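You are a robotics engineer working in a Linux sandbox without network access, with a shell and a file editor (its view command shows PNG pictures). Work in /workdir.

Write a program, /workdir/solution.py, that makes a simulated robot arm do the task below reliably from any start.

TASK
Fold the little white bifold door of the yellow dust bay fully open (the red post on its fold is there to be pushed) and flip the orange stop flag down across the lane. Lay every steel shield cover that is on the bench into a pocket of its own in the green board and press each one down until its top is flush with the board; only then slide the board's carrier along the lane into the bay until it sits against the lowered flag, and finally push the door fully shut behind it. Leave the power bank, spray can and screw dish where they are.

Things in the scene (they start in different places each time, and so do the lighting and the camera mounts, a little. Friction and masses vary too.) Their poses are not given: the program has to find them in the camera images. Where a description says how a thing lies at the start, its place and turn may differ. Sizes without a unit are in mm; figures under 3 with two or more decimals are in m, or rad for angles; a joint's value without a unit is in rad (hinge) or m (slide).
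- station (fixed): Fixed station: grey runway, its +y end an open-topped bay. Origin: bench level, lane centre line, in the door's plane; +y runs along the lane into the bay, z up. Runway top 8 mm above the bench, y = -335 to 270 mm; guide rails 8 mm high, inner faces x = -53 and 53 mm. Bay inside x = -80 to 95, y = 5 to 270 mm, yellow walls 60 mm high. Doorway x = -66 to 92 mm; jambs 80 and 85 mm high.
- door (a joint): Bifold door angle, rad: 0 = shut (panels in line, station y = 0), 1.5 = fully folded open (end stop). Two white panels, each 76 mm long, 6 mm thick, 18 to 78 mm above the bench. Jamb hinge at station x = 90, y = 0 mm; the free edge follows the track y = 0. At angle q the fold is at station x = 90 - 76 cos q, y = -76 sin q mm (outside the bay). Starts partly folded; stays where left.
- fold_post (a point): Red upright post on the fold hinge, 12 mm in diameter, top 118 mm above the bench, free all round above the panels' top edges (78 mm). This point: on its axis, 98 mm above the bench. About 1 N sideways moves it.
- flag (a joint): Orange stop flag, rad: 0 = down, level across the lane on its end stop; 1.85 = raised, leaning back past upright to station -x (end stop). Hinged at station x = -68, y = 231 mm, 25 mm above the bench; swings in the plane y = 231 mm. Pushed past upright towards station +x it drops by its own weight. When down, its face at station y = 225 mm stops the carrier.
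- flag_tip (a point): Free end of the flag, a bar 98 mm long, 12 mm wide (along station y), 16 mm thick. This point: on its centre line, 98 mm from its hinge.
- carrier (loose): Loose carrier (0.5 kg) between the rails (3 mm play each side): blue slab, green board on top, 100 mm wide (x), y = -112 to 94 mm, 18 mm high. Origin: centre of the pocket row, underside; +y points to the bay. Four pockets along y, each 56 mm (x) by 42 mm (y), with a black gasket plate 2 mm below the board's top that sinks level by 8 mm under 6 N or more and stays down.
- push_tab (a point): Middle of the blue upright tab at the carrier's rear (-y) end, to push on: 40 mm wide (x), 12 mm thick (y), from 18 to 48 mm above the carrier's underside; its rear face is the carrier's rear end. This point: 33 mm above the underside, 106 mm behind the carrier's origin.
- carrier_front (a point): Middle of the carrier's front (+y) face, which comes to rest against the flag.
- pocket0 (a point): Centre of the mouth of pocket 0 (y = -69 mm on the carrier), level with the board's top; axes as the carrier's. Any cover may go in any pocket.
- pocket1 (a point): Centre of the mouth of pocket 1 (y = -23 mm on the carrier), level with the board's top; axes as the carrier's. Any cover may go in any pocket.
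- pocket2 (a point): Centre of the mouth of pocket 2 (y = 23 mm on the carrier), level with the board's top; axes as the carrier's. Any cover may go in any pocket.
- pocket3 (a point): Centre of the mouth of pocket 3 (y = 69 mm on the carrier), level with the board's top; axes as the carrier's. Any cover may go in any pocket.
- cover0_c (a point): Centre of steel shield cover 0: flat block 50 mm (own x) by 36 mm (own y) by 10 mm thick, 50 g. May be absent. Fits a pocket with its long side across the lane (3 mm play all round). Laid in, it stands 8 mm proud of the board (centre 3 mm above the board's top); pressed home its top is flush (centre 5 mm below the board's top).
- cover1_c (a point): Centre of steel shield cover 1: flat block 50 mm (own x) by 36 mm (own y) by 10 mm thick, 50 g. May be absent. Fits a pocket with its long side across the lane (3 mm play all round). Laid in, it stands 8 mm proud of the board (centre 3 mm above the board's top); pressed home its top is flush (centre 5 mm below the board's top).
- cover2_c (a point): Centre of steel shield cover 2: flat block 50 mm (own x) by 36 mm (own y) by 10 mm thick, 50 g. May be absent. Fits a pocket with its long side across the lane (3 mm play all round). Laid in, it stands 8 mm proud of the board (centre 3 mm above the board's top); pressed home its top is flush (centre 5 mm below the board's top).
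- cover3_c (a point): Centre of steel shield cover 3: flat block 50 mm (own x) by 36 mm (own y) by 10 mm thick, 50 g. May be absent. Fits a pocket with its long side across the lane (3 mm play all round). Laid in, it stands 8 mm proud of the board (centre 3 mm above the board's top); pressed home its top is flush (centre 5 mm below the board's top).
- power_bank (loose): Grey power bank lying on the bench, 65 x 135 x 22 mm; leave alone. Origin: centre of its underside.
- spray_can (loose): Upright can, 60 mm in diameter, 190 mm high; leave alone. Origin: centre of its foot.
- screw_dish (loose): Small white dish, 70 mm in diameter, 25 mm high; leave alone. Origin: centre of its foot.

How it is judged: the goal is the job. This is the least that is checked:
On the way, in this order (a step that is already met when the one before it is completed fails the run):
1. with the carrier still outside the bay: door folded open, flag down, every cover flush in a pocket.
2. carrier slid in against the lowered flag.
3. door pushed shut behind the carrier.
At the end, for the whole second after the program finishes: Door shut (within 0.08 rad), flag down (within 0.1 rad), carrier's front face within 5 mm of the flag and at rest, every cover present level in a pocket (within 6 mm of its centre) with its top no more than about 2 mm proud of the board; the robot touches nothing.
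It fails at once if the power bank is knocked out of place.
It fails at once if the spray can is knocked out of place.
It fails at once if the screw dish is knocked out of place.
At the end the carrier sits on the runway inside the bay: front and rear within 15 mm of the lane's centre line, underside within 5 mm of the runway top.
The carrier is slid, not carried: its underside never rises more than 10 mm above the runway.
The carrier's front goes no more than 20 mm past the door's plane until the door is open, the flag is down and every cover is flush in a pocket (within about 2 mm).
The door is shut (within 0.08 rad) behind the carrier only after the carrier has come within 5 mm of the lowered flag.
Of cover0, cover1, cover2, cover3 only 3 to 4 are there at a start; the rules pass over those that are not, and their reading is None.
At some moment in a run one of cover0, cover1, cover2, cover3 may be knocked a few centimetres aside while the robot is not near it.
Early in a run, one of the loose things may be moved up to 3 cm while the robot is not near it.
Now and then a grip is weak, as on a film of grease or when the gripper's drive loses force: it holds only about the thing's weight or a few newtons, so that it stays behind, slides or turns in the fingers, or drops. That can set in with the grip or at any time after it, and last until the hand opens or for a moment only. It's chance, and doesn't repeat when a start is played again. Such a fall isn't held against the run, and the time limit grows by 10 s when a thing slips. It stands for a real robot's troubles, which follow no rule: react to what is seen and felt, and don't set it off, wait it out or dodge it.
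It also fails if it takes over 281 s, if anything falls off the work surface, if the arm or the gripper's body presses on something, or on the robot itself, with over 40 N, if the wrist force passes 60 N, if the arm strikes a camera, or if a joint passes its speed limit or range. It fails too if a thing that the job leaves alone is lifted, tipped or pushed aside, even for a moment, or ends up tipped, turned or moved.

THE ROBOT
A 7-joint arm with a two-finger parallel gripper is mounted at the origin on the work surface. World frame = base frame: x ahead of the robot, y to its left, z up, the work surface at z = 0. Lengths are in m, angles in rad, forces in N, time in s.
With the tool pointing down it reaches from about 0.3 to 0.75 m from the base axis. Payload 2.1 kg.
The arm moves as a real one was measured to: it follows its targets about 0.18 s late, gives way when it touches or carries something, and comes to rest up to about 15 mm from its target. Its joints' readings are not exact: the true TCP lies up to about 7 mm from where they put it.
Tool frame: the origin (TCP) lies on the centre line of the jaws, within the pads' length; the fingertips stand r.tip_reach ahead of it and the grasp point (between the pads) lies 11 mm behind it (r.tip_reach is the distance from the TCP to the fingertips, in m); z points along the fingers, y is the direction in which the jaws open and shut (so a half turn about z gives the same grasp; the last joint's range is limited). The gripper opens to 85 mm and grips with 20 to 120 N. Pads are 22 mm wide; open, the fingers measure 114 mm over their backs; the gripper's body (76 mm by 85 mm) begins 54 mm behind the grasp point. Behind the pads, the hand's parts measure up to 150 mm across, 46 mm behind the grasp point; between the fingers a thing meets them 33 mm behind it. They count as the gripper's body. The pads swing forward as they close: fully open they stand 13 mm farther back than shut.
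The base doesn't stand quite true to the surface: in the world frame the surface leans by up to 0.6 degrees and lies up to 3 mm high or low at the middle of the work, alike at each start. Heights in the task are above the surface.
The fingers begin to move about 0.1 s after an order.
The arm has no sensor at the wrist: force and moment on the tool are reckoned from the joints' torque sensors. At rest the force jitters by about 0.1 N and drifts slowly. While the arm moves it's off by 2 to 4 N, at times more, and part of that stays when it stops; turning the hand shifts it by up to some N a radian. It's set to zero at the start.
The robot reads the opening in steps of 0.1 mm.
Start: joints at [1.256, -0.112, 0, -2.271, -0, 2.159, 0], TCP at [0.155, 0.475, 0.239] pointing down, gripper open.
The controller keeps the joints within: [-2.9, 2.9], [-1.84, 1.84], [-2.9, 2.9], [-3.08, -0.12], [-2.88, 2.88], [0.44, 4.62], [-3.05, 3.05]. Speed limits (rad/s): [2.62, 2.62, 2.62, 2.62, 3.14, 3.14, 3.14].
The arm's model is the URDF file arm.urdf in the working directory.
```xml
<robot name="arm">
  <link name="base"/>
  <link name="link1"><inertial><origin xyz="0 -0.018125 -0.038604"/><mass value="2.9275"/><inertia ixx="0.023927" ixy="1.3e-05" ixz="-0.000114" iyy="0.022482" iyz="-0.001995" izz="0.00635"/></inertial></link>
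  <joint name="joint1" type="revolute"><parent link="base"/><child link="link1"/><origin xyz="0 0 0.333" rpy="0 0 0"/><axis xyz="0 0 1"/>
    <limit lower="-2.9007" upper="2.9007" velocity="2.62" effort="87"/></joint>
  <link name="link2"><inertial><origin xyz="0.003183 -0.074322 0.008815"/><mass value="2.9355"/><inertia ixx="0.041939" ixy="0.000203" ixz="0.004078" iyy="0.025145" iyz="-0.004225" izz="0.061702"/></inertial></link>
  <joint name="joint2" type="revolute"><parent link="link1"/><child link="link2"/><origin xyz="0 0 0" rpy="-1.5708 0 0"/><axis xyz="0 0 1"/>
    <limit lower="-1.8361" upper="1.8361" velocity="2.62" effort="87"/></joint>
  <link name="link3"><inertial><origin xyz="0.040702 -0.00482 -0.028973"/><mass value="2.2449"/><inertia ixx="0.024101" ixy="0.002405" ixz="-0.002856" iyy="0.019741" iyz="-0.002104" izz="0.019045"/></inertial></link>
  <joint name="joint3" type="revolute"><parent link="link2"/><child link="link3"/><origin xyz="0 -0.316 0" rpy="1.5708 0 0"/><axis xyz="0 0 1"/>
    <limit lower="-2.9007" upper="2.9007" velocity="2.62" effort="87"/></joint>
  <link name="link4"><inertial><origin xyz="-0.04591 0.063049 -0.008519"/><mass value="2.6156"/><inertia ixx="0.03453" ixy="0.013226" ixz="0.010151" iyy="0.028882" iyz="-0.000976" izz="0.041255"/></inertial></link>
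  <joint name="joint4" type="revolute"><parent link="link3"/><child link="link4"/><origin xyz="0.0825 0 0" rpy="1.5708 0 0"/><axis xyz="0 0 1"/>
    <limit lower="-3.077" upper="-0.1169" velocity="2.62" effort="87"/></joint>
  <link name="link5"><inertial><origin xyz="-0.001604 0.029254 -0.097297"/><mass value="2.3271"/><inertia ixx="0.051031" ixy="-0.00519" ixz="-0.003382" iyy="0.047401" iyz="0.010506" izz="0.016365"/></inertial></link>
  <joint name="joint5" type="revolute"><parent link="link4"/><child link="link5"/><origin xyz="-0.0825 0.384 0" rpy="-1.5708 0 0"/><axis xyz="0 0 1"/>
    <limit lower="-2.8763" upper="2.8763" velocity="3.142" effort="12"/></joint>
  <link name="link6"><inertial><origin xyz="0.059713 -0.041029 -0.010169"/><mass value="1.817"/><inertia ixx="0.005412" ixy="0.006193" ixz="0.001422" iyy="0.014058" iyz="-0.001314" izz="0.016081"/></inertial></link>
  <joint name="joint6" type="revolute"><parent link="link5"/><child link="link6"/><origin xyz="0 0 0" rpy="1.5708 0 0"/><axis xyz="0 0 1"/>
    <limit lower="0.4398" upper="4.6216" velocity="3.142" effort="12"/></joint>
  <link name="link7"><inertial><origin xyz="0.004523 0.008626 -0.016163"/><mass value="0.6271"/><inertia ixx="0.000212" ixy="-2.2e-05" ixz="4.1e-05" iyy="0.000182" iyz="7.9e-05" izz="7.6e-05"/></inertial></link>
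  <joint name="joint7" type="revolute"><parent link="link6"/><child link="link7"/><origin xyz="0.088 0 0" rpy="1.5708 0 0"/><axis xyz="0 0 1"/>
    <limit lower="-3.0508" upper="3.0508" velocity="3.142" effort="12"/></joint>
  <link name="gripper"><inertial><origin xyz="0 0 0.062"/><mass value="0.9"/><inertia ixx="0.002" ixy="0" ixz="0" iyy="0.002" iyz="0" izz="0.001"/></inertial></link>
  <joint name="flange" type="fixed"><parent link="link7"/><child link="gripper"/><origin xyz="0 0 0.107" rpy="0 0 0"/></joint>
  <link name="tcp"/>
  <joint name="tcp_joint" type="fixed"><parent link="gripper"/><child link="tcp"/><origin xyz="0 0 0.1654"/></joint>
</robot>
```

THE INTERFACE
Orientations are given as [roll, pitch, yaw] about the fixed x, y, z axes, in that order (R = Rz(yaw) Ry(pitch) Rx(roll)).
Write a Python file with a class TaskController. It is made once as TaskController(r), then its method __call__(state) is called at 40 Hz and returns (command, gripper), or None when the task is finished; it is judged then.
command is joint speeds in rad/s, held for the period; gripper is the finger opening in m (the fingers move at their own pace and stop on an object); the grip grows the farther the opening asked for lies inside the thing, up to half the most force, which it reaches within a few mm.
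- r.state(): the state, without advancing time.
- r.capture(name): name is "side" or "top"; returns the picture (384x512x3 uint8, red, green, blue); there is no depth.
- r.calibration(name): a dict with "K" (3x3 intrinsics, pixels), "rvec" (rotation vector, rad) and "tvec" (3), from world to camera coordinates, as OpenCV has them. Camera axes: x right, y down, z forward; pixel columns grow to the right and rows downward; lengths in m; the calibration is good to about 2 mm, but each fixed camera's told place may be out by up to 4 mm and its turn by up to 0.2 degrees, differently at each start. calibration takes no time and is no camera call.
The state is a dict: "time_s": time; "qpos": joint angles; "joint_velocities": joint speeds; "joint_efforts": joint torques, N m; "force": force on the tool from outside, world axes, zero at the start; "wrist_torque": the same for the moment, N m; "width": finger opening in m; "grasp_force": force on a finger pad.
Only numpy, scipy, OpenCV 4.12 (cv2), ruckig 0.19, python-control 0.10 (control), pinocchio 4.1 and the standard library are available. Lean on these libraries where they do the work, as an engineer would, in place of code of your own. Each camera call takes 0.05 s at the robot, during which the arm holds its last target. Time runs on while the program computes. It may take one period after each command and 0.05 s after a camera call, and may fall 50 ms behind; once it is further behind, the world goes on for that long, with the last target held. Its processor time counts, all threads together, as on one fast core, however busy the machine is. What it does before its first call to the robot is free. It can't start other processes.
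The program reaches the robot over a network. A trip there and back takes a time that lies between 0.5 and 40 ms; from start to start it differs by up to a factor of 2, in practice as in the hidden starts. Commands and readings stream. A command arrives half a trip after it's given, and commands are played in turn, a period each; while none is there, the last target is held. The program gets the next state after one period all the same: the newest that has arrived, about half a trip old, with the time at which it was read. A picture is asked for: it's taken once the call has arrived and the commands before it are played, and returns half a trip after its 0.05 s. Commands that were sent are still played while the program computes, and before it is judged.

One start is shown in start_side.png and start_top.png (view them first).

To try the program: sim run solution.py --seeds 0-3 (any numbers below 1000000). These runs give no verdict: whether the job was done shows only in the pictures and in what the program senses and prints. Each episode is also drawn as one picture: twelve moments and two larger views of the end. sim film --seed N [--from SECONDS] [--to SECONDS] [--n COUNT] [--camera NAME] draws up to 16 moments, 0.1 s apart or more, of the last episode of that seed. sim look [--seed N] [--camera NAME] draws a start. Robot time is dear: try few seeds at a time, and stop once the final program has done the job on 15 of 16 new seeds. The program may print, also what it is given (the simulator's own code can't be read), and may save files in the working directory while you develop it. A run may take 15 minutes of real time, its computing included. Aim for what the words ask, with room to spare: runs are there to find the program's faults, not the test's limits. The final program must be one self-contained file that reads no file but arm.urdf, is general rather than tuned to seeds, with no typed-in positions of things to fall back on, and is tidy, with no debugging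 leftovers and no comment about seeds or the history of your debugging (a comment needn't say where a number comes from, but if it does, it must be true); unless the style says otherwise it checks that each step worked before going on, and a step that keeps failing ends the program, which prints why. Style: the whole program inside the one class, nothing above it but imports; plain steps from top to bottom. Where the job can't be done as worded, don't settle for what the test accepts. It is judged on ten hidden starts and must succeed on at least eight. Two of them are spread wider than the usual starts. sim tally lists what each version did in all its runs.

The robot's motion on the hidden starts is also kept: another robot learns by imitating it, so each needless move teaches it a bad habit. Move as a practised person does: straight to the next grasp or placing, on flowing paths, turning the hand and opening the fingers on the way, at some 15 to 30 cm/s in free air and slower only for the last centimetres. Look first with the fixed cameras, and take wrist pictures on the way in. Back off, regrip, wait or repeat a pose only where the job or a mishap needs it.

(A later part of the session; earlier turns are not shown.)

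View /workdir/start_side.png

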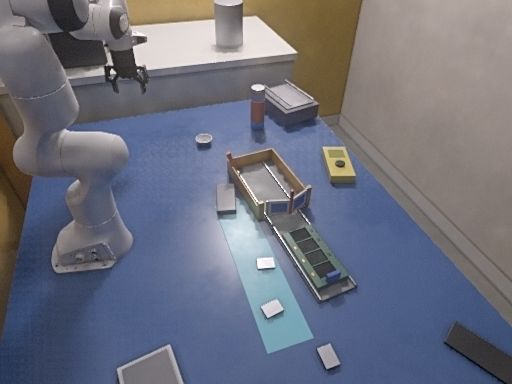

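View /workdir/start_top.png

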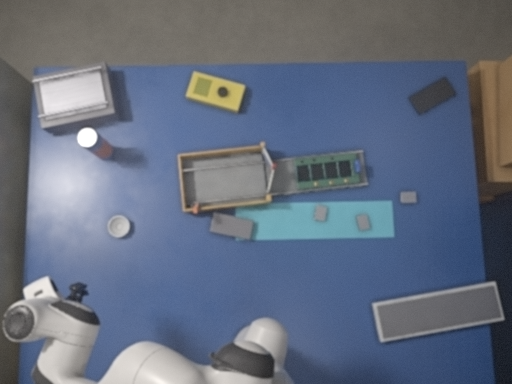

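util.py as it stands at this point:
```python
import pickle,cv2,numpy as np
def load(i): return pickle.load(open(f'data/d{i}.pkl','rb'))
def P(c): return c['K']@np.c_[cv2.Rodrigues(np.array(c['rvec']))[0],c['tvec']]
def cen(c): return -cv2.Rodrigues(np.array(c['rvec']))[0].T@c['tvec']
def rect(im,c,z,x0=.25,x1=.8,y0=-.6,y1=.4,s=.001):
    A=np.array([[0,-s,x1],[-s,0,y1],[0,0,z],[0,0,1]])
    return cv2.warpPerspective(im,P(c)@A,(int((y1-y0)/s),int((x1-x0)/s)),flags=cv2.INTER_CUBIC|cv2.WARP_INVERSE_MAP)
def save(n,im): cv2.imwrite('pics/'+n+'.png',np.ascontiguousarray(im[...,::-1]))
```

```bash
cd /workdir; cat > solution.py <<'E'
from collections import deque
from itertools import product

import cv2
import numpy as np
import pinocchio as pin


class TaskController:
    """Drops the flag, opens the door, seats the covers, slides the carrier in and shuts the door.

    The steps are generators that advance one control period per yield; `job` lists them.
    A thing's pose is (x, y, yaw). The hand's pose is (x, y, z, yaw) of its shut fingertips,
    pointing down, with z above the bench; at yaw 0 the jaws open along y.
    """

    DT = 0.025

    # The arm's response, fitted to a recorded motion: joint and flange springs and dampers,
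    # dry friction, torque offsets, and the periods from a command to its reading.
    JOINT_K = np.array([40.0, 30, 50, 25, 35, 25, 10])
    JOINT_D = np.array([4.0, 6, 5, 5, 3, 2, 1])
    FLANGE_K = np.array([400.0, 400, 400, 15, 15, 15])
    FLANGE_D = np.array([37.0, 37, 37, 2, 2, 2])
    FRICTION = np.array([0.87, 1.19, 0.68, 1.3, 0.7, 0.42, 0.55])
    TORQUE_OFFSET = np.array([0.22, 0.32, 0, -0.14, 0, -0.16, 0.17])
    DELAY = 5

    # Boxes round the arm's links: joint, low corner, high corner.
    LINKS = ((3, (-0.07, -0.08, -0.38), (0.15, 0.12, 0.07)),
             (4, (-0.15, -0.06, -0.12), (0.06, 0.14, 0.08)),
             (5, (-0.06, -0.06, -0.28), (0.06, 0.13, 0.06)),
             (6, (-0.05, -0.06, -0.05), (0.13, 0.09, 0.06)),
             (7, (-0.05, -0.05, -0.09), (0.05, 0.05, 0.12)),
             (7, (0.0, -0.04, 0.05), (0.095, 0.04, 0.115)))

    # Shapes of things in their own frames: x from, x to, y from, y to, top above the bench.
    COVER = (-0.025, 0.025, -0.018, 0.018, 0.010)
    POWER_BANK = (-0.0325, 0.0325, -0.0675, 0.0675, 0.022)
    RUNWAY = (-0.060, 0.060, -0.335, 0.0, 0.016)
    BAY = (-0.086, 0.101, 0.0, 0.276, 0.060)
    JAMB = (-0.086, -0.066, -0.008, 0.008, 0.080)
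    OPEN_DOOR = (0.075, 0.108, -0.082, 0.008, 0.118)
    TAB = (-0.020, 0.020, -0.112, -0.100, 0.056)
    POCKET_Y = (-0.069, -0.023, 0.023, 0.069)
    BOARD_TOP = 0.026

    FAST, NEAR, TOUCH = 0.26, 0.14, 0.022   # speeds: in free air, near things, into contact
    PUSH_HEIGHT = 0.096                     # fingertips for post and flag, above panels and jambs
    GRIP_HEIGHT = 0.0045                    # fingertips above a held cover's underside
    HOVER = 0.006                           # a held cover above the board while it is lined up

    def __init__(self, r):
        self.model = pin.buildModelFromUrdf("arm.urdf")
        self.data = self.model.createData()
        self.tcp = self.model.getFrameId("tcp")
        self.flange = self.model.getFrameId("gripper")
        self.r = r
        self.state = r.state()
        self.offset = np.zeros(3)           # where the joint readings put the cameras' origin
        self.target = self.state["qpos"].copy()
        self.planned = deque([self.target.copy()] * (self.DELAY + 1), self.DELAY + 1)
        self.forces = deque([self.state["force"]] * 12, 12)
        self.slide = np.zeros(7)
        self.trim = -self.TORQUE_OFFSET
        self.goal = self.hand()
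        self.opening = 0.085
        self.load = 0.0
        self.in_contact = False
        self.cameras = {}
        for name in ("top", "side"):
            c = r.calibration(name)
            rotation = cv2.Rodrigues(np.asarray(c["rvec"], float))[0]
            self.cameras[name] = np.asarray(c["K"]) @ np.c_[rotation, c["tvec"]]
        self.covers, self.filled = [], []
        self.power_bank = None
        self.bench_felt = False
        self.steps = self.job()

    def __call__(self, state):
        self.state = state
        self.forces.append(state["force"])
        try:
            next(self.steps)
        except StopIteration:
            return None
        except RuntimeError as reason:
            print("Stopped:", reason)
            return None
        return self.track(), self.opening

    # ---------------------------------------------------------------- the job

    def job(self):
        self.survey()
        yield from self.clear_the_way()
        yield from self.seat_covers()
        yield from self.slide_carrier()
        yield from self.shut_door()
        print("Done.")

    def survey(self):
        """Finds everything while the arm is still out of the way."""
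        self.find_station(self.look())
        self.find_loose_things()
        self.door, self.flag = self.door_angle(), self.flag_angle()
        self.cover_count = len(self.covers)
        if not 3 <= self.cover_count <= 4:
            raise RuntimeError(f"{self.cover_count} covers seen, not 3 or 4")

    def clear_the_way(self):
        """Tips the flag over in passing, then folds the door open."""
        for _ in range(3):
            legs = self.flag_stroke() if self.flag > 0.15 else []
            if self.door < 1.42:
                yield from self.push_door(legs, 1.5)
            else:
                yield from self.move(*legs)
            yield from self.settle()
            self.look()
            self.door, self.flag = self.door_angle(), self.flag_angle()
            if self.door >= 1.42 and self.flag <= 0.15:
                return
            yield from self.rise(0.14)
        raise RuntimeError(f"door at {self.door:.2f} rad and flag at {self.flag:.2f} rad after three tries")

    def flag_stroke(self):
        def at(x, z):
            return self.pose(self.station, x, 0.231, z, np.pi / 2)
        return [(at(-0.150, 0.145), self.FAST, 0.0), (at(-0.128, self.PUSH_HEIGHT), 0.2),
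                (at(-0.048, self.PUSH_HEIGHT), 0.12), (at(-0.035, 0.125), 0.2)]

    def push_door(self, legs, end):
        """Pushes the post along its arc with the back of a finger until the door meets its stop."""
        way = 1 if end > self.door else -1

        def at(angle, behind, z=self.PUSH_HEIGHT):
            x, y = self.post(angle) - way * behind * np.array([np.sin(angle), -np.cos(angle)])
            return self.pose(self.station, x, y, z, angle)
        legs = legs + [(at(self.door, 0.040, 0.140), self.FAST, 0.0), (at(self.door, 0.033), self.NEAR)]
        legs += [(at(angle, 0.016), 0.09) for angle in np.linspace(self.door, end - way * 0.15, 8)]
        legs += [(at(end, -0.012), 0.03)]
        stop = at(end, 0.0)[:2] - at(end, 1.0)[:2]
        yield from self.move(*legs, feel=(stop, 5.0))
        yield from self.move((at(end, 0.034, self.PUSH_HEIGHT + 0.005), self.NEAR))
        self.in_contact = False

    def seat_covers(self):
        mishaps = 0
        while len(self.filled) < self.cover_count:
            yield from self.find_remaining_covers()
            pocket, cover, grasp = self.choose_cover()
            self.covers = [c for c in self.covers if c is not cover]
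            if ((yield from self.pick(cover, grasp)) and (yield from self.lay(grasp, pocket))
                    and (yield from self.press_flush(pocket))):
                self.filled.append(pocket)
            else:
                mishaps += 1
                if mishaps > 7:
                    raise RuntimeError("a cover keeps failing to go into its pocket")
                yield from self.rise(0.12)
                yield from self.settle()
            if len(self.filled) < self.cover_count:
                self.look()

    def find_remaining_covers(self):
        """Updates the covers from the newest pictures; steps aside for a clear view if none shows."""
        self.follow_carrier()
        self.find_loose_things()
        if not self.covers:
            aside = self.pose(self.station, -0.16, 0.12, 0.20, np.pi / 2)
            yield from self.rise(0.14, (aside, self.FAST))
            yield from self.settle()
            self.look()
            self.follow_carrier()
            self.find_loose_things()
        if not self.covers:
            raise RuntimeError("a cover is nowhere to be seen")

    def choose_cover(self):
        """Next pocket, rear first, and the nearest cover that the fingers have room to take."""
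        pocket = min(k for k in range(4 - self.cover_count, 4) if k not in self.filled)
        options = []
        for cover, across in product(self.covers, (0.050, 0.036)):
            # Across the short side, a finger would come down on the tab behind pocket 0.
            if across == 0.036 and pocket == 0:
                continue
            for margin, shift in product((0.012, 0.009, 0.006), (0, -0.006, 0.006)):
                grasp = self.grasp(cover, across, margin, shift)
                room = min(self.clearance(grasp, cover), margin)
                cost = (-room + 0.15 * abs(shift) + 0.002 * (across == 0.036)
                        + 0.004 * np.linalg.norm(cover[:2] - self.goal[:2]))
                options.append((cost, cover, grasp))
        return pocket, *min(options, key=lambda option: option[0])[1:]

    def grasp(self, cover, across, margin, shift):
        """A grasp over the side `across`, opened by `margin` a side, `shift` off the middle."""
        turn = np.pi / 2 if across == 0.050 else 0.0
        yaws = cover[2] + turn + np.pi * np.arange(-3, 4)
        yaws = yaws[np.abs(np.arctan2(cover[1], cover[0]) - yaws) < 2.85]
        yaw = min(yaws, key=lambda a: abs(a - self.goal[3]) + 1.1 * abs(a - self.carrier[2] - turn))
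        pose = self.pose((*cover[:2], yaw), shift, 0, cover[3] + self.GRIP_HEIGHT)
        return {"pose": pose, "across": across, "turn": turn, "shift": shift, "open": across + 2 * margin}

    def pick(self, cover, grasp):
        def at(z):
            return np.r_[grasp["pose"][:2], cover[3] + z, grasp["pose"][3]]
        height = max(self.travel_height(cover), self.travel_height(self.goal))
        legs = [(self.above(self.goal, max(height - 0.015, self.goal[2])), 0.2),
                (self.above(at(0), height), self.FAST, grasp["open"])]
        drawn_back = self.tips_drawn_back(grasp["open"])
        legs += [(at(0.016 - drawn_back), self.NEAR), (at(-0.014 - drawn_back), self.TOUCH)]
        if not (yield from self.move(*legs, feel=((0, 0, -1), 3.5))):
            raise RuntimeError("the fingers do not find the bench")
        yield from self.wait(0.05)
        above_bench = self.hand()[2] + drawn_back - cover[3]
        self.note("touch", above_bench, self.offset[2], self.hand(), grasp)
        if above_bench > (0.005 if self.bench_felt else 0.009):
            print("A finger came down on something beside the cover.")
            return False
        self.shift_frame((0, 0, above_bench))
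        self.bench_felt = True
        self.in_contact = False
        self.opening = grasp["across"] - 0.012
        yield from self.move((at(self.GRIP_HEIGHT - self.tips_drawn_back(grasp["across"])), 0.06))
        yield from self.settle()
        grasp["z"] = self.hand()[2] - cover[3]
        self.note("grip", grasp["z"], self.state["width"], self.state["grasp_force"])
        if not self.holding(grasp):
            print("The fingers missed the cover.")
            self.opening = grasp["open"]
            yield from self.wait(0.3)
            return False
        return True

    def lay(self, grasp, pocket):
        """Carries the cover over its pocket, lines it up by the side camera and sets it in."""
        hover = self.pose(self.pocket(pocket), 0, 0, self.BOARD_TOP + self.HOVER + grasp["z"], grasp["turn"])
        hover[:2] += grasp["shift"] * np.array([np.cos(hover[3]), np.sin(hover[3])])
        height = max(self.travel_height(self.goal), self.travel_height(hover))
        yield from self.move((self.above(self.goal, height - 0.01), 0.18), (self.above(hover, height), self.FAST),
                             (hover, 0.11), until=lambda: not self.holding(grasp))
        for attempt in range(4):
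            yield from self.settle()
            if not self.holding(grasp):
                print("The cover slipped out of the fingers.")
                return False
            self.look("side")
            self.follow_carrier()
            hand = self.hand()
            seen = self.find_held_cover(grasp, hand)
            aim = hand + np.r_[self.pocket(pocket)[:2] - seen[:2], 0, 0]
            aim[3] = self.carrier[2] + grasp["turn"]
            self.note("aim", pocket, aim - hand, hand)
            board = self.BOARD_TOP + grasp["z"]
            self.in_contact = False
            yield from self.move((self.above(aim, board + 0.004), 0.03), (self.above(aim, board - 0.012), 0.014),
                                 feel=((0, 0, -1), 2.5))
            touched = self.hand()
            yield from self.bear_down(10.0)
            self.note("lay", touched - self.above(aim, board), self.hand() - self.above(aim, board))
            sunk = touched[2] - self.hand()[2] > 0.0012
            yield from self.ease_off()
            if sunk:
                return True
            print("The cover stands on the pocket's rim.")
            yield from self.move((self.above(self.goal, board + 0.004), 0.05))
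        return True

    def press_flush(self, pocket):
        """Lets go, shuts the fingers above the cover and presses on its middle."""
        self.opening = self.state["width"] + 0.010
        yield from self.wait(0.15)
        self.in_contact = False
        clear = self.above(self.goal, self.BOARD_TOP + 0.013)
        yield from self.move((clear, 0.1))
        self.opening = 0.0
        while self.state["width"] > 0.025:
            yield
        yield from self.move((self.above(clear, self.BOARD_TOP - 0.006), self.TOUCH), feel=((0, 0, -1), 3.0))
        touched = self.hand()[2]
        yield from self.bear_down(14.0)
        proud = self.hand()[2] - self.BOARD_TOP
        self.note("press", touched - self.BOARD_TOP, proud)
        yield from self.ease_off()
        if proud > 0.004:
            print(f"The cover stays {proud * 1000:.0f} mm proud of the board.")
        return proud <= 0.004

    def slide_carrier(self):
        """Pushes on the tab, along the lane, until the carrier meets the flag."""
        x, y = self.local(self.station, self.pose(self.carrier, 0, -0.112)[:2])

        def at(y, z=0.038):
            return self.pose(self.station, 0, y, z)
        behind, home = y - 0.008, 0.019 - 0.008
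        legs = [(self.above(self.goal, 0.075), 0.2), (at(behind - 0.028, 0.085), self.FAST),
                (at(behind - 0.022), self.NEAR), (at(behind + 0.005), 0.05),
                (at(home - 0.016), 0.14), (at(home + 0.035), 0.025)]
        stopped = yield from self.move(*legs, feel=(at(1.0)[:2] - at(0.0)[:2], 7.0))
        short = home - self.local(self.station, self.hand()[:2])[1]
        self.note("slide", stopped, short)
        if not stopped or abs(short) > 0.014:
            raise RuntimeError(f"the carrier does not meet the flag ({short * 1000:.0f} mm short)")
        self.clear_of_tab = at(home - short - 0.014)

    def shut_door(self):
        legs = [(self.clear_of_tab, self.NEAR), (self.pose(self.station, 0.005, -0.03, 0.140, 0.2), 0.22)]
        for _ in range(3):
            yield from self.push_door(legs, 0.0)
            yield from self.move((self.pose(self.station, 0.014, -0.07, 0.19), 0.2))
            yield from self.settle()
            self.look()
            self.door, self.flag = self.door_angle(), self.flag_angle()
            if self.door < 0.08:
                return
            legs = []
        raise RuntimeError(f"the door stays {self.door:.2f} rad open")

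    def note(self, *a):
        pass

    # ---------------------------------------------------------------- geometry

    @staticmethod
    def pose(frame, x, y, z=0.0, yaw=0.0):
        c, s = np.cos(frame[2]), np.sin(frame[2])
        return np.array([frame[0] + c * x - s * y, frame[1] + s * x + c * y, z, frame[2] + yaw])

    @staticmethod
    def local(frame, xy):
        c, s = np.cos(frame[2]), np.sin(frame[2])
        return (xy - np.asarray(frame[:2])) @ np.array([[c, -s], [s, c]])

    @staticmethod
    def world(frame, points):
        c, s = np.cos(frame[2]), np.sin(frame[2])
        return points[..., :3] @ np.array([[c, s, 0], [-s, c, 0], [0, 0, 1]]) + [frame[0], frame[1], 0]

    @staticmethod
    def above(pose, z):
        return np.array([pose[0], pose[1], z, pose[3]])

    @staticmethod
    def post(angle):
        return np.array([0.090 - 0.076 * np.cos(angle), -0.076 * np.sin(angle)])

    @staticmethod
    def tips_drawn_back(width):
        """How far behind their shut place the fingertips stand, as they swing on their links."""
        return 0.0572 - np.sqrt(0.0575 ** 2 - (width / 2 - 0.0055) ** 2)

    def pocket(self, k):
        return self.pose(self.carrier, 0, self.POCKET_Y[k])[[0, 1, 3]]

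    def travel_height(self, place):
        """Above the tab, and near the bay above the jambs too."""
        return 0.105 if self.local(self.station, place[:2])[1] > -0.08 else 0.078

    def hand_boxes(self, width):
        """Boxes round the gripper: along the pads, along the jaws, up from the shut fingertips."""
        w, z = width / 2, self.tips_drawn_back(width)
        finger = np.array([((-0.011, w, z), (0.011, w + 0.008, z + 0.02)),
                           ((-0.014, w, z + 0.02), (0.014, w + 0.015, z + 0.04)),
                           ((-0.018, w / 2, z + 0.04), (0.018, w + 0.028, z + 0.055)),
                           ((-0.020, 0, z + 0.052), (0.020, 0.063 + 0.28 * w, 0.11))])
        body = [((-0.038, -0.043, 0.073), (0.038, 0.043, 0.17))]
        return np.concatenate([finger, finger * [1, -1, 1], body])

    def distance(self, frame, shape, xy):
        """Distance of points from a thing's outline, negative inside."""
        p = self.local(frame, xy)
        d = np.maximum([shape[0], shape[2]] - p, p - [shape[1], shape[3]])
        return np.linalg.norm(np.maximum(d, 0), axis=-1) + np.minimum(d.max(-1), 0)

    def clearance(self, grasp, cover):
        """Least gap between the open hand at a grasp and the things round it."""
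        boxes = self.hand_boxes(grasp["open"])
        points = np.array([(x, y, low[2]) for low, high in boxes for x in (low[0], 0, high[0])
                           for y in (low[1], high[1])]) + [0, 0, cover[3] - 0.008]
        points = self.world(grasp["pose"][[0, 1, 3]], points)
        things = [(self.station, shape) for shape in (self.RUNWAY, self.BAY, self.JAMB, self.OPEN_DOOR)]
        things += [(self.carrier, self.TAB)] + [(c, self.COVER) for c in self.covers if c is not cover]
        gaps = [self.distance(frame, shape, points[points[:, 2] < shape[4], :2]).min(initial=1.0)
                for frame, shape in things if shape[4] > cover[3] + 0.002]
        if self.power_bank is not None:
            gaps.append(self.distance(self.power_bank, self.POWER_BANK, points[points[:, 2] < 0.022, :2])
                        .min(initial=1.0) - 0.006)
        return min(gaps)

    # ---------------------------------------------------------------- moving

    def hand(self):
        """The hand's pose by the joint readings."""
        pin.framesForwardKinematics(self.model, self.data, self.state["qpos"])
        tcp = self.data.oMf[self.tcp]
        tips = tcp.act(np.array([0, 0, self.r.tip_reach])) - self.offset
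        return np.r_[tips, np.arctan2(tcp.rotation[1, 0], tcp.rotation[0, 0])]

    def shift_frame(self, shift):
        """Corrects the link between joint readings and scene without moving the arm."""
        self.offset += shift
        self.goal = self.goal - np.r_[shift, 0]

    def holding(self, grasp):
        return abs(self.state["width"] - grasp["across"]) < 0.004

    def move(self, *legs, until=None, feel=None):
        """Flows through legs of (pose, speed[, opening ordered as the leg begins]).

        Returns True if cut short: by `until()`, or on the last leg by `feel`, a direction
        and the rise of the force against it that means contact.
        """
        poses, times = [self.goal], [0.0]
        for pose, speed, *_ in legs:
            change = pose - poses[-1]
            times.append(times[-1] + max(np.linalg.norm(change[:3]) / speed, abs(change[3]) / 1.7, 1e-6))
            poses.append(pose)
        window = np.hanning(17)
        clock = np.arange(-14, times[-1] / self.DT + 16) * self.DT
        path = np.transpose([np.convolve(np.interp(clock, times, column), window / window.sum(), "valid")
                             for column in np.transpose(poses)])
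        rest = None
        for now, self.goal in zip(clock[8:], path):
            for begin, leg in zip(times, legs):
                if len(leg) == 3 and now >= begin:
                    self.opening = leg[2]
            if now > 0.3 and rest is None:
                self.in_contact = False
            if until and until():
                return True
            if feel and now >= (times[-2] + 0.2 if len(legs) > 1 else -1):
                against = -np.array(self.forces)[:, :len(feel[0])] @ feel[0]
                rest = np.median(against) if rest is None else rest
                self.in_contact = self.in_contact or against[-1] - rest > feel[1] / 2
                if against[-1] - rest > feel[1]:
                    self.unloaded = rest
                    return True
            yield
        return False

    def rise(self, z, *legs):
        yield from self.move((self.above(self.goal, max(z, self.goal[2])), 0.2), *legs)

    def wait(self, seconds):
        for _ in range(round(seconds / self.DT)):
            yield

    def settle(self):
        """Lets the arm catch up with its goal."""
        yield from self.wait(self.DELAY * self.DT)
        for _ in range(12):
            if np.abs(self.state["joint_velocities"]).max() < 0.02:
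                return
            yield

    def bear_down(self, force):
        """Leans on what the hand touches until it bears `force` and has stopped giving way."""
        self.in_contact = True
        heights = deque(maxlen=5)
        for _ in range(100):
            heights.append(self.hand()[2])
            borne = np.median(np.array(self.forces)[-3:, 2]) - self.unloaded
            if borne < force:
                self.load = min(self.load + 16 * self.DT, force + 8)
                self.goal = self.above(self.goal, max(self.goal[2] - 0.015 * self.DT, heights[-1] - 0.003))
            elif len(heights) == 5 and np.ptp(heights) < 0.0002:
                return
            yield

    def ease_off(self):
        for self.load, z in np.linspace((self.load, self.goal[2]), (0, self.hand()[2]), 7):
            self.goal = self.above(self.goal, z)
            yield

    def track(self):
        """Joint speeds that take the arm's springs to where they hold the hand on its goal."""
        model, data, aligned = self.model, self.data, pin.LOCAL_WORLD_ALIGNED
        q = self.planned[-1].copy()
        rotation = pin.rpy.rpyToMatrix(np.pi, 0, self.goal[3])
        position = self.goal[:3] + self.offset + [0, 0, self.r.tip_reach]
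        free = [0, 1, 3, 4, 5, 6]
        for _ in range(2):
            jacobian = pin.computeFrameJacobian(model, data, q, self.tcp, aligned)
            pin.framesForwardKinematics(model, data, q)
            tcp = data.oMf[self.tcp]
            miss = np.r_[position - tcp.translation, pin.log3(rotation @ tcp.rotation.T)]
            q[free] += np.linalg.solve(jacobian[:, free], miss)
        speed = (q - self.planned[-1]) / self.DT
        acceleration = np.clip((q - 2 * self.planned[-1] + self.planned[-2]) / self.DT ** 2, -6, 6)
        self.planned.append(q)

        flange = pin.computeFrameJacobian(model, data, q, self.flange, aligned)
        stiffness = np.diag(self.JOINT_K) + flange.T * self.FLANGE_K @ flange
        damping = np.diag(self.JOINT_D) + flange.T * self.FLANGE_D @ flange
        error = self.planned[0] - self.state["qpos"]
        correction = 0 * error if self.in_contact else error
        self.slide = np.clip(self.slide + np.clip((speed + 3 * correction) / 0.02, -0.3, 0.3), -1, 1)
        self.trim = np.clip(self.trim + 1.2 * self.DT * stiffness @ correction, -3, 3)
        torque = (pin.rnea(model, data, q, speed, acceleration) - pin.computeGeneralizedGravity(model, data, q)
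                  + damping @ speed + 0.9 * self.FRICTION * self.slide + self.trim - self.load * jacobian[2])
        wanted = q + np.linalg.solve(stiffness, torque) + 0.3 * error
        command = (wanted - self.target) / self.DT
        command /= max(1, np.abs(command / model.velocityLimit).max() / 0.8)
        self.target += command * self.DT
        return command

    # ---------------------------------------------------------------- seeing

    def look(self, *names):
        """Takes pictures and keeps their brightness, which is sharp, and colours, which are blurred."""
        self.views = {}
        for name in names or ("side", "top"):
            r, g, b = cv2.split(self.r.capture(name).astype(np.float32))
            most, least = np.maximum(np.maximum(r, g), b), np.minimum(np.minimum(r, g), b)
            light = 0.3 * r + 0.59 * g + 0.11 * b
            self.views[name] = {"light": light, "shade": np.log(light + 20), "grey": least / (most + 5),
                                "green": g - np.maximum(r, b), "warm": (r + g) / 2 - b,
                                "red": r - g - 0.5 * np.maximum(g - b, 0)}
        self.state = self.r.state()
        hand = self.hand()
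        self.blockers = [(self.data.oMi[joint].inverse(), np.array([box])) for joint, *box in self.LINKS]
        self.blockers.append((pin.SE3(pin.rpy.rpyToMatrix(0, 0, hand[3]), hand[:3]).inverse(),
                              self.hand_boxes(self.state["width"])))
        return self.views

    def eye(self, name):
        return -np.linalg.solve(self.cameras[name][:, :3], self.cameras[name][:, 3])

    def pixels(self, name, points):
        p = points @ self.cameras[name][:, :3].T + self.cameras[name][:, 3]
        return (p[..., :2] / p[..., 2:]).astype(np.float32)

    def sample(self, name, layer, points):
        return cv2.remap(self.views[name][layer], self.pixels(name, points), None, cv2.INTER_CUBIC,
                         borderMode=cv2.BORDER_REPLICATE)

    def visible(self, name, points, margin=0.008, more=()):
        """Which points lie in the picture with no part of the robot in front of them."""
        pixels = self.pixels(name, points)
        seen = np.all((pixels > 1) & (pixels < np.array(self.views[name]["light"].shape[::-1]) - 2), -1)
        for frame, boxes in [*self.blockers, *more]:
            start = points @ frame.rotation.T + frame.translation
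            ray = frame.act(self.eye(name)) - start + 1e-12
            for box in boxes:
                a, b = (box.min(0) - margin - start) / ray, (box.max(0) + margin - start) / ray
                seen &= np.maximum(np.minimum(a, b).max(-1), 0) > np.maximum(a, b).min(-1)
        return seen

    @staticmethod
    def outline(shape, step):
        """Points along a rectangle, as rows of x, y, z, inward normal and the number of the side."""
        x0, x1, y0, y1, z = shape
        corners = np.array([(x0, y0), (x1, y0), (x1, y1), (x0, y1), (x0, y0)])
        rows = []
        for side, (a, b) in enumerate(zip(corners, corners[1:])):
            length = np.linalg.norm(b - a)
            dx, dy = (b - a) / length
            rows += [(a[0] + dx * t, a[1] + dy * t, z, -dy, dx, side)
                     for t in np.linspace(0.003, length - 0.003, int(length / step))]
        return np.array(rows)

    def facing(self, name, frame, edges):
        """Which edge points lie on sides that the camera sees."""
        return np.sum((self.local(frame, self.eye(name)[:2]) - edges[:, :2]) * edges[:, 3:5], 1) < 0

    def contrast(self, name, layer, edges, poses, reach):
        """For each pose and edge point, the layer just inside less the layer just outside."""
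        c, s = np.cos(poses[:, 2:3]), np.sin(poses[:, 2:3])
        x, y = np.concatenate([edges[:, :2] + k * reach * edges[:, 3:5] for k in (1, -1)]).T
        z = np.tile(edges[:, 2], 2) + 0 * c
        values = self.sample(name, layer, np.stack([poses[:, :1] + c * x - s * y, poses[:, 1:2] + s * x + c * y, z], -1))
        return values[:, :len(edges)] - values[:, len(edges):]

    @staticmethod
    def best_pose(score, guess, steps, counts):
        """Grid search in the guess's own axes, then finer and finer round the best."""
        c, s = np.cos(guess[2]), np.sin(guess[2])
        axes = np.diag(steps) @ np.array([[c, s, 0], [-s, c, 0], [0, 0, 1]])
        for level in range(5):
            grid = np.array(list(product(*[range(-n, n + 1) for n in counts])))
            poses = guess[:3] + grid @ axes / 2 ** level
            scores = score(poses)
            guess, counts = poses[scores.argmax()], np.minimum(counts, 1)
        return guess, scores.max()

    @staticmethod
    def bench_grid(z):
        """Points 4 mm apart over the part of the bench within reach."""
        x, y = np.mgrid[0.15:0.85:0.004, -0.7:0.5:0.004]
        return np.stack([x, y, z + 0 * x], -1)

    def find_station(self, views):
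        """Finds carrier and station, and shifts both cameras half way to agree on the carrier."""
        x, y = np.mgrid[-11:12, -25:26] * 0.004
        board = np.float32((np.abs(x) > 0.028) | (np.abs(y[..., None] - self.POCKET_Y).min(-1) > 0.021))
        matches = []
        centre = np.array([0.5, -0.1, 0])
        for yaw in np.arange(-0.7, 0.71, 0.05):
            grid = self.world((*centre[:2], yaw), self.bench_grid(self.BOARD_TOP) - centre)
            match = sum(cv2.matchTemplate(self.sample("top", layer, grid), board, cv2.TM_CCOEFF_NORMED)
                        for layer in ("light", "green"))
            _, best, _, (column, row) = cv2.minMaxLoc(match)
            matches.append((best, *grid[row + 11, column + 25, :2], yaw))
        best, *guess = max(matches)
        if best < 0.9:
            raise RuntimeError("the green board is not to be seen")
        rims = np.vstack([self.outline((-0.028, 0.028, y - 0.021, y + 0.021, self.BOARD_TOP), 0.004)
                          for y in self.POCKET_Y])
        fits = {name: self.best_pose(lambda p: -self.contrast(name, "light", rims, p, 0.0015).mean(1),
                                     np.array(guess), (0.002, 0.002, 0.025), (n, n, 2))[0]
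                for name, n in (("top", 2), ("side", 9))}
        self.carrier = (fits["top"] + fits["side"]) / 2
        for name, fit in fits.items():
            self.cameras[name][:, 3] += self.cameras[name][:, :2] @ (fit - self.carrier)[:2]

        guess = self.pose(self.carrier, 0, 0.19)[[0, 1, 3]]
        bay, runway = self.outline(self.BAY, 0.012), self.outline(self.RUNWAY, 0.012)
        edges = {name: np.vstack([bay[bay[:, 5] != 0], runway[runway[:, 5] != 2]]) for name in views}
        for name in views:
            edges[name][self.facing(name, guess, edges[name]), 2] = 0
        self.station, _ = self.best_pose(
            lambda p: sum(self.contrast(name, "warm", edges[name], p, 0.004).mean(1) for name in views),
            guess, (0.004, 0.005, 0.02), (2, 16, 2))

        # The board's strongest marks in the side view, to follow the carrier by.
        marks = np.array([(x, y, self.BOARD_TOP, *normal) for x in np.arange(-0.045, 0.046, 0.0025)
                          for y in np.arange(-0.115, 0.093, 0.0025) for normal in ((1, 0), (0, 1))])
        strength = self.contrast("side", "shade", marks, self.carrier[None], 0.002)[0]
        strongest = np.argsort(-np.abs(strength))[:900]
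        self.marks = np.c_[marks, strength][strongest]

    def follow_carrier(self):
        marks = self.marks[self.visible("side", self.world(self.carrier, self.marks), 0.015)]
        for k in self.filled:
            marks = marks[(np.abs(marks[:, 0]) > 0.033) | (np.abs(marks[:, 1] - self.POCKET_Y[k]) > 0.027)]
        if len(marks) < 40:
            return

        def likeness(poses):
            now = self.contrast("side", "shade", marks, poses, 0.002)
            return now @ marks[:, 5] / np.linalg.norm(now, axis=1) / np.linalg.norm(marks[:, 5])
        before = likeness(self.carrier[None])[0]
        counts = (1, 1, 1) if before > 0.7 else (2, 14, 1)
        pose, after = self.best_pose(likeness, self.carrier, (0.0025, 0.0025, 0.02), counts)
        self.note("carrier", len(marks), before, after, pose - self.carrier)
        if after > max(0.55, before + 0.02):
            self.carrier = pose

    def door_angle(self):
        angles = np.arange(-0.1, 1.6, 0.01)
        posts = np.array([[(*self.post(a), z) for z in np.linspace(0.025, 0.115, 12)] for a in angles])
        return angles[self.reddest(self.world(self.station, posts))]

    def flag_angle(self):
        angles = np.arange(-0.1, 1.95, 0.05)
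        bars = np.array([[(-0.068 + d * np.cos(a), 0.231, 0.025 + d * np.sin(a))
                          for d in np.linspace(0.04, 0.095, 8)] for a in angles])
        return angles[self.reddest(self.world(self.station, bars))]

    def reddest(self, lines):
        total = count = 0
        for name in self.views:
            seen = self.visible(name, lines, 0.002)
            total += np.sum(self.sample(name, "red", lines) * seen, 1)
            count += seen.sum(1)
        return np.argmax(total / (count + 1))

    def fit_block(self, shape, guess, base, steps, counts):
        """Fits a grey block lying at height `base`; its score is led by its faintest side."""
        edges = self.outline(shape, (shape[1] + shape[3]) / 7) + [0, 0, base, 0, 0, 0]
        sides = edges[:, 5:] == np.arange(4)
        sides = sides / sides.sum(0)
        names = [name for name in self.views if self.visible(name, self.world(guess, edges)).all()]
        if not names:
            return guess, 0.0

        def score(poses):
            total = 0
            for name in names:
                grey = self.contrast(name, "grey", edges, poses, 0.006)
                shade = self.contrast(name, "shade", edges, poses, 0.003)
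                total = total + (grey + 0.5 * np.abs(shade)) @ sides
            return (total.min(1) + 0.25 * total.mean(1)) / len(names)
        return self.best_pose(score, guess, steps, counts)

    def grey_spots(self, size, count):
        """Places on the bench, off the station, that are greyer than their surroundings."""
        grid = self.bench_grid(0.01)
        spots = []
        for name in self.views:
            grey = self.sample(name, "grey", grid)
            blob = cv2.GaussianBlur(grey, (0, 0), size / 0.016) - cv2.GaussianBlur(grey, (0, 0), size / 0.006)
            peaks = (blob == cv2.dilate(blob, np.ones((7, 7)))) & (blob > 0.015)
            places, strength = grid[peaks], blob[peaks]
            good = self.visible(name, places) & (np.abs(np.linalg.norm(places[:, :2], axis=1) - 0.53) < 0.28)
            for shape in (self.RUNWAY, self.BAY):
                good &= self.distance(self.station, shape, places[:, :2]) > 0.008
            spots += zip(strength[good], places[good, :2])
        chosen = []
        for _, place in sorted(spots, key=lambda spot: -spot[0]):
            if all(np.linalg.norm(place - other[:2]) > size / 2 for other in chosen):
                chosen.append(np.r_[place, 0])
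        return chosen[:count]

    def find_loose_things(self):
        """Finds the power bank and the covers, as (x, y, yaw, height of the underside)."""
        guesses = self.grey_spots(0.09, 4) if self.power_bank is None else [self.power_bank]
        fits = [self.fit_block(self.POWER_BANK, g, 0, (0.009, 0.009, 0.2), (4, 4, 8)) for g in guesses]
        pose, score = max(fits, key=lambda fit: fit[1], default=(None, 0))
        self.note("bank", pose, score)
        if score > 0.15:
            self.power_bank = pose
        found = []
        for guess in self.grey_spots(0.04, 10):
            if self.power_bank is not None and self.distance(self.power_bank, self.POWER_BANK, guess[:2]) < 0:
                continue
            pose, score = self.fit_block(self.COVER, guess, 0, (0.004, 0.004, 0.26), (3, 3, 6))
            self.note("cover", pose, score)
            if score > 0.15:
                found.append((score, np.r_[pose, 0]))
        for cover in self.covers:
            edges = self.world(cover, self.outline(self.COVER, 0.01))
            if not any(self.visible(name, edges, 0.015).all() for name in self.views):
                found.append((0, cover))
        self.covers = []
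        for _, cover in sorted(found, key=lambda fit: -fit[0]):
            if all(np.linalg.norm(cover[:2] - other[:2]) > 0.033 for other in self.covers):
                self.covers.append(cover)

    def find_held_cover(self, grasp, hand):
        """Where the side camera sees the held cover, given the height it has been lifted."""
        guess = self.pose(hand[[0, 1, 3]], -grasp["shift"], 0, 0, -grasp["turn"])[[0, 1, 3]]
        top = self.outline(self.COVER, 0.002) + [0, 0, hand[2] - grasp["z"], 0, 0, 0]
        near = self.facing("side", guess, top)
        edges = np.vstack([top, top[near] - [0, 0, 0.010, 0, 0, 0]])
        tab = (pin.SE3(pin.rpy.rpyToMatrix(0, 0, self.carrier[2]), np.r_[self.carrier[:2], 0]).inverse(),
               np.array([[(*self.TAB[0:3:2], 0), (*self.TAB[1:4:2], self.TAB[4])]]))
        edges = edges[self.visible("side", self.world(guess, edges), 0.001, [tab])]
        pose, score = self.best_pose(lambda p: self.contrast("side", "light", edges, p, 0.002).mean(1),
                                     guess, (0.0015, 0.0015, 0.0), (10, 10, 0))
        self.note("held", pose - guess, score, len(edges))
        self.held = (guess, pose, edges)
        return pose
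E
cat > off.py <<'E'
from util import *
import sys,time,importlib
from solution import TaskController
np.set_printoptions(precision=3,suppress=True,linewidth=170)
class R:
    tip_reach=.008
    def __init__(s,d): s.d=d
    def state(s): return s.d['st']
    def capture(s,n): return s.d[n][0]
    def calibration(s,n): return s.d[n+'_cal']
def draw(c,name,im,things,k=3):
    im=cv2.resize(im,None,fx=k,fy=k,interpolation=cv2.INTER_CUBIC)
    for fr,sh in things:
        x0,x1,y0,y1,z=sh;z+=fr[3] if len(fr)>3 else 0
        u=(c.pixels(name,c.world(fr,np.array([[x0,y0,z],[x1,y0,z],[x1,y1,z],[x0,y1,z]])))+.5)*k-.5
        cv2.polylines(im,[np.int32(u*16)],True,(255,0,0),1,cv2.LINE_AA,4)
    return im
if __name__=='__main__':
  o=[]
  for i in range(int(sys.argv[1]),int(sys.argv[2])):
    d=load(i);c=TaskController(R(d));N=[];c.note=lambda *a:N.append(a);t=time.process_time()
    try:c.survey()
    except RuntimeError as e:print(e)
    print(i,'t%.2f'%(time.process_time()-t),c.station,'door %.2f flag %.2f'%(c.door,c.flag),'bank',[round(n[2],2) for n in N if n[0]=='bank'][0],np.sort([n[2] for n in N if n[0]=='cover'])[::-1])
    th=[(c.station,c.BAY),(c.station,c.RUNWAY),(c.carrier,c.TAB)]+[(k,c.COVER) for k in c.covers]+([(c.power_bank,c.POWER_BANK)] if c.power_bank is not None else [])
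    o.append(draw(c,'top',d['top'][0],th,2)[240:600,270:870])
  while len(o)%4:o.append(0*o[0])
  save('m',np.vstack([np.hstack(o[i:i+4]) for i in range(0,len(o),4)]))
E
export OMP_NUM_THREADS=1; python off.py 0 20
```

View /workdir/pics/m.png

```text
0 t0.77 [ 0.548  0.102 -0.105] door 0.43 flag 1.85 bank 0.38 [0.529 0.396 0.327 0.324 0.143 0.112 0.069]
6 covers seen, not 3 or 4
1 t0.63 [0.552 0.089 0.08 ] door 0.27 flag 1.85 bank 0.37 [0.709 0.674 0.323 0.275 0.187 0.17  0.114 0.062]
2 t0.68 [ 0.614 -0.04  -0.091] door 0.27 flag 1.90 bank 0.33 [0.456 0.401 0.397 0.389 0.065 0.057 0.054 0.044]
3 t0.68 [0.591 0.08  0.009] door 0.23 flag 1.85 bank 0.45 [0.552 0.53  0.452 0.451 0.145 0.117 0.094 0.059]
4 t0.55 [ 0.579  0.105 -0.093] door 0.31 flag 1.85 bank 0.37 [0.557 0.295 0.291 0.164 0.089 0.063]
5 covers seen, not 3 or 4
5 t0.71 [ 0.564 -0.005 -0.055] door 0.49 flag 1.90 bank 0.33 [0.575 0.297 0.264 0.249 0.174 0.099 0.071]
6 t0.58 [ 0.499  0.083 -0.028] door 0.25 flag 1.85 bank 0.45 [0.624 0.331 0.315 0.153 0.153 0.06  0.056]
5 covers seen, not 3 or 4
7 t0.46 [ 0.564  0.151 -0.062] door 0.42 flag 1.85 bank 0.39 [0.416 0.411 0.371 0.283 0.18  0.061]
8 t0.65 [0.542 0.012 0.048] door 0.41 flag 1.90 bank 0.3 [0.359 0.337 0.29  0.284 0.086 0.083 0.08  0.079]
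9 t0.70 [ 0.594 -0.041  0.045] door 0.51 flag 1.90 bank 0.38 [0.571 0.417 0.326 0.316 0.107 0.083 0.057 0.057]
5 covers seen, not 3 or 4
10 t0.61 [ 0.605 -0.083 -0.081] door 0.33 flag 1.85 bank 0.3 [0.4   0.306 0.233 0.228 0.213 0.116 0.095 0.067 0.062]
11 t0.72 [ 0.609  0.093 -0.105] door 0.27 flag 1.85 bank 0.32 [0.619 0.356 0.301 0.292 0.073 0.072]
12 t0.66 [ 0.602  0.077 -0.073] door 0.33 flag 1.90 bank 0.41 [0.636 0.421 0.293 0.095 0.09  0.055]
13 t0.66 [ 0.593  0.173 -0.057] door 0.51 flag 1.90 bank 0.28 [0.722 0.577 0.51  0.418 0.089 0.08  0.058 0.058]
5 covers seen, not 3 or 4
14 t0.61 [0.587 0.138 0.064] door 0.27 flag 1.85 bank 0.42 [0.576 0.565 0.415 0.369 0.173 0.132 0.099 0.062]
15 t0.65 [ 0.581  0.029 -0.101] door 0.29 flag 1.90 bank 0.38 [0.478 0.408 0.391 0.376 0.124 0.094 0.068]
16 t0.73 [ 0.518  0.095 -0.039] door 0.41 flag 1.90 bank 0.42 [0.504 0.412 0.365 0.322 0.145 0.145 0.093]
17 t0.70 [ 0.595  0.018 -0.036] door 0.34 flag 1.90 bank 0.23 [0.587 0.326 0.281 0.271 0.127 0.095 0.07  0.07  0.065 0.059]
5 covers seen, not 3 or 4
18 t0.59 [ 0.618  0.013 -0.092] door 0.41 flag 1.85 bank 0.44 [0.624 0.553 0.35  0.34  0.179 0.089 0.067 0.056]
19 t0.51 [ 0.464 -0.038 -0.092] door 0.33 flag 1.90 bank 0.43 [0.511 0.455 0.4   0.18  0.096 0.09  0.084 0.075 0.075]
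```

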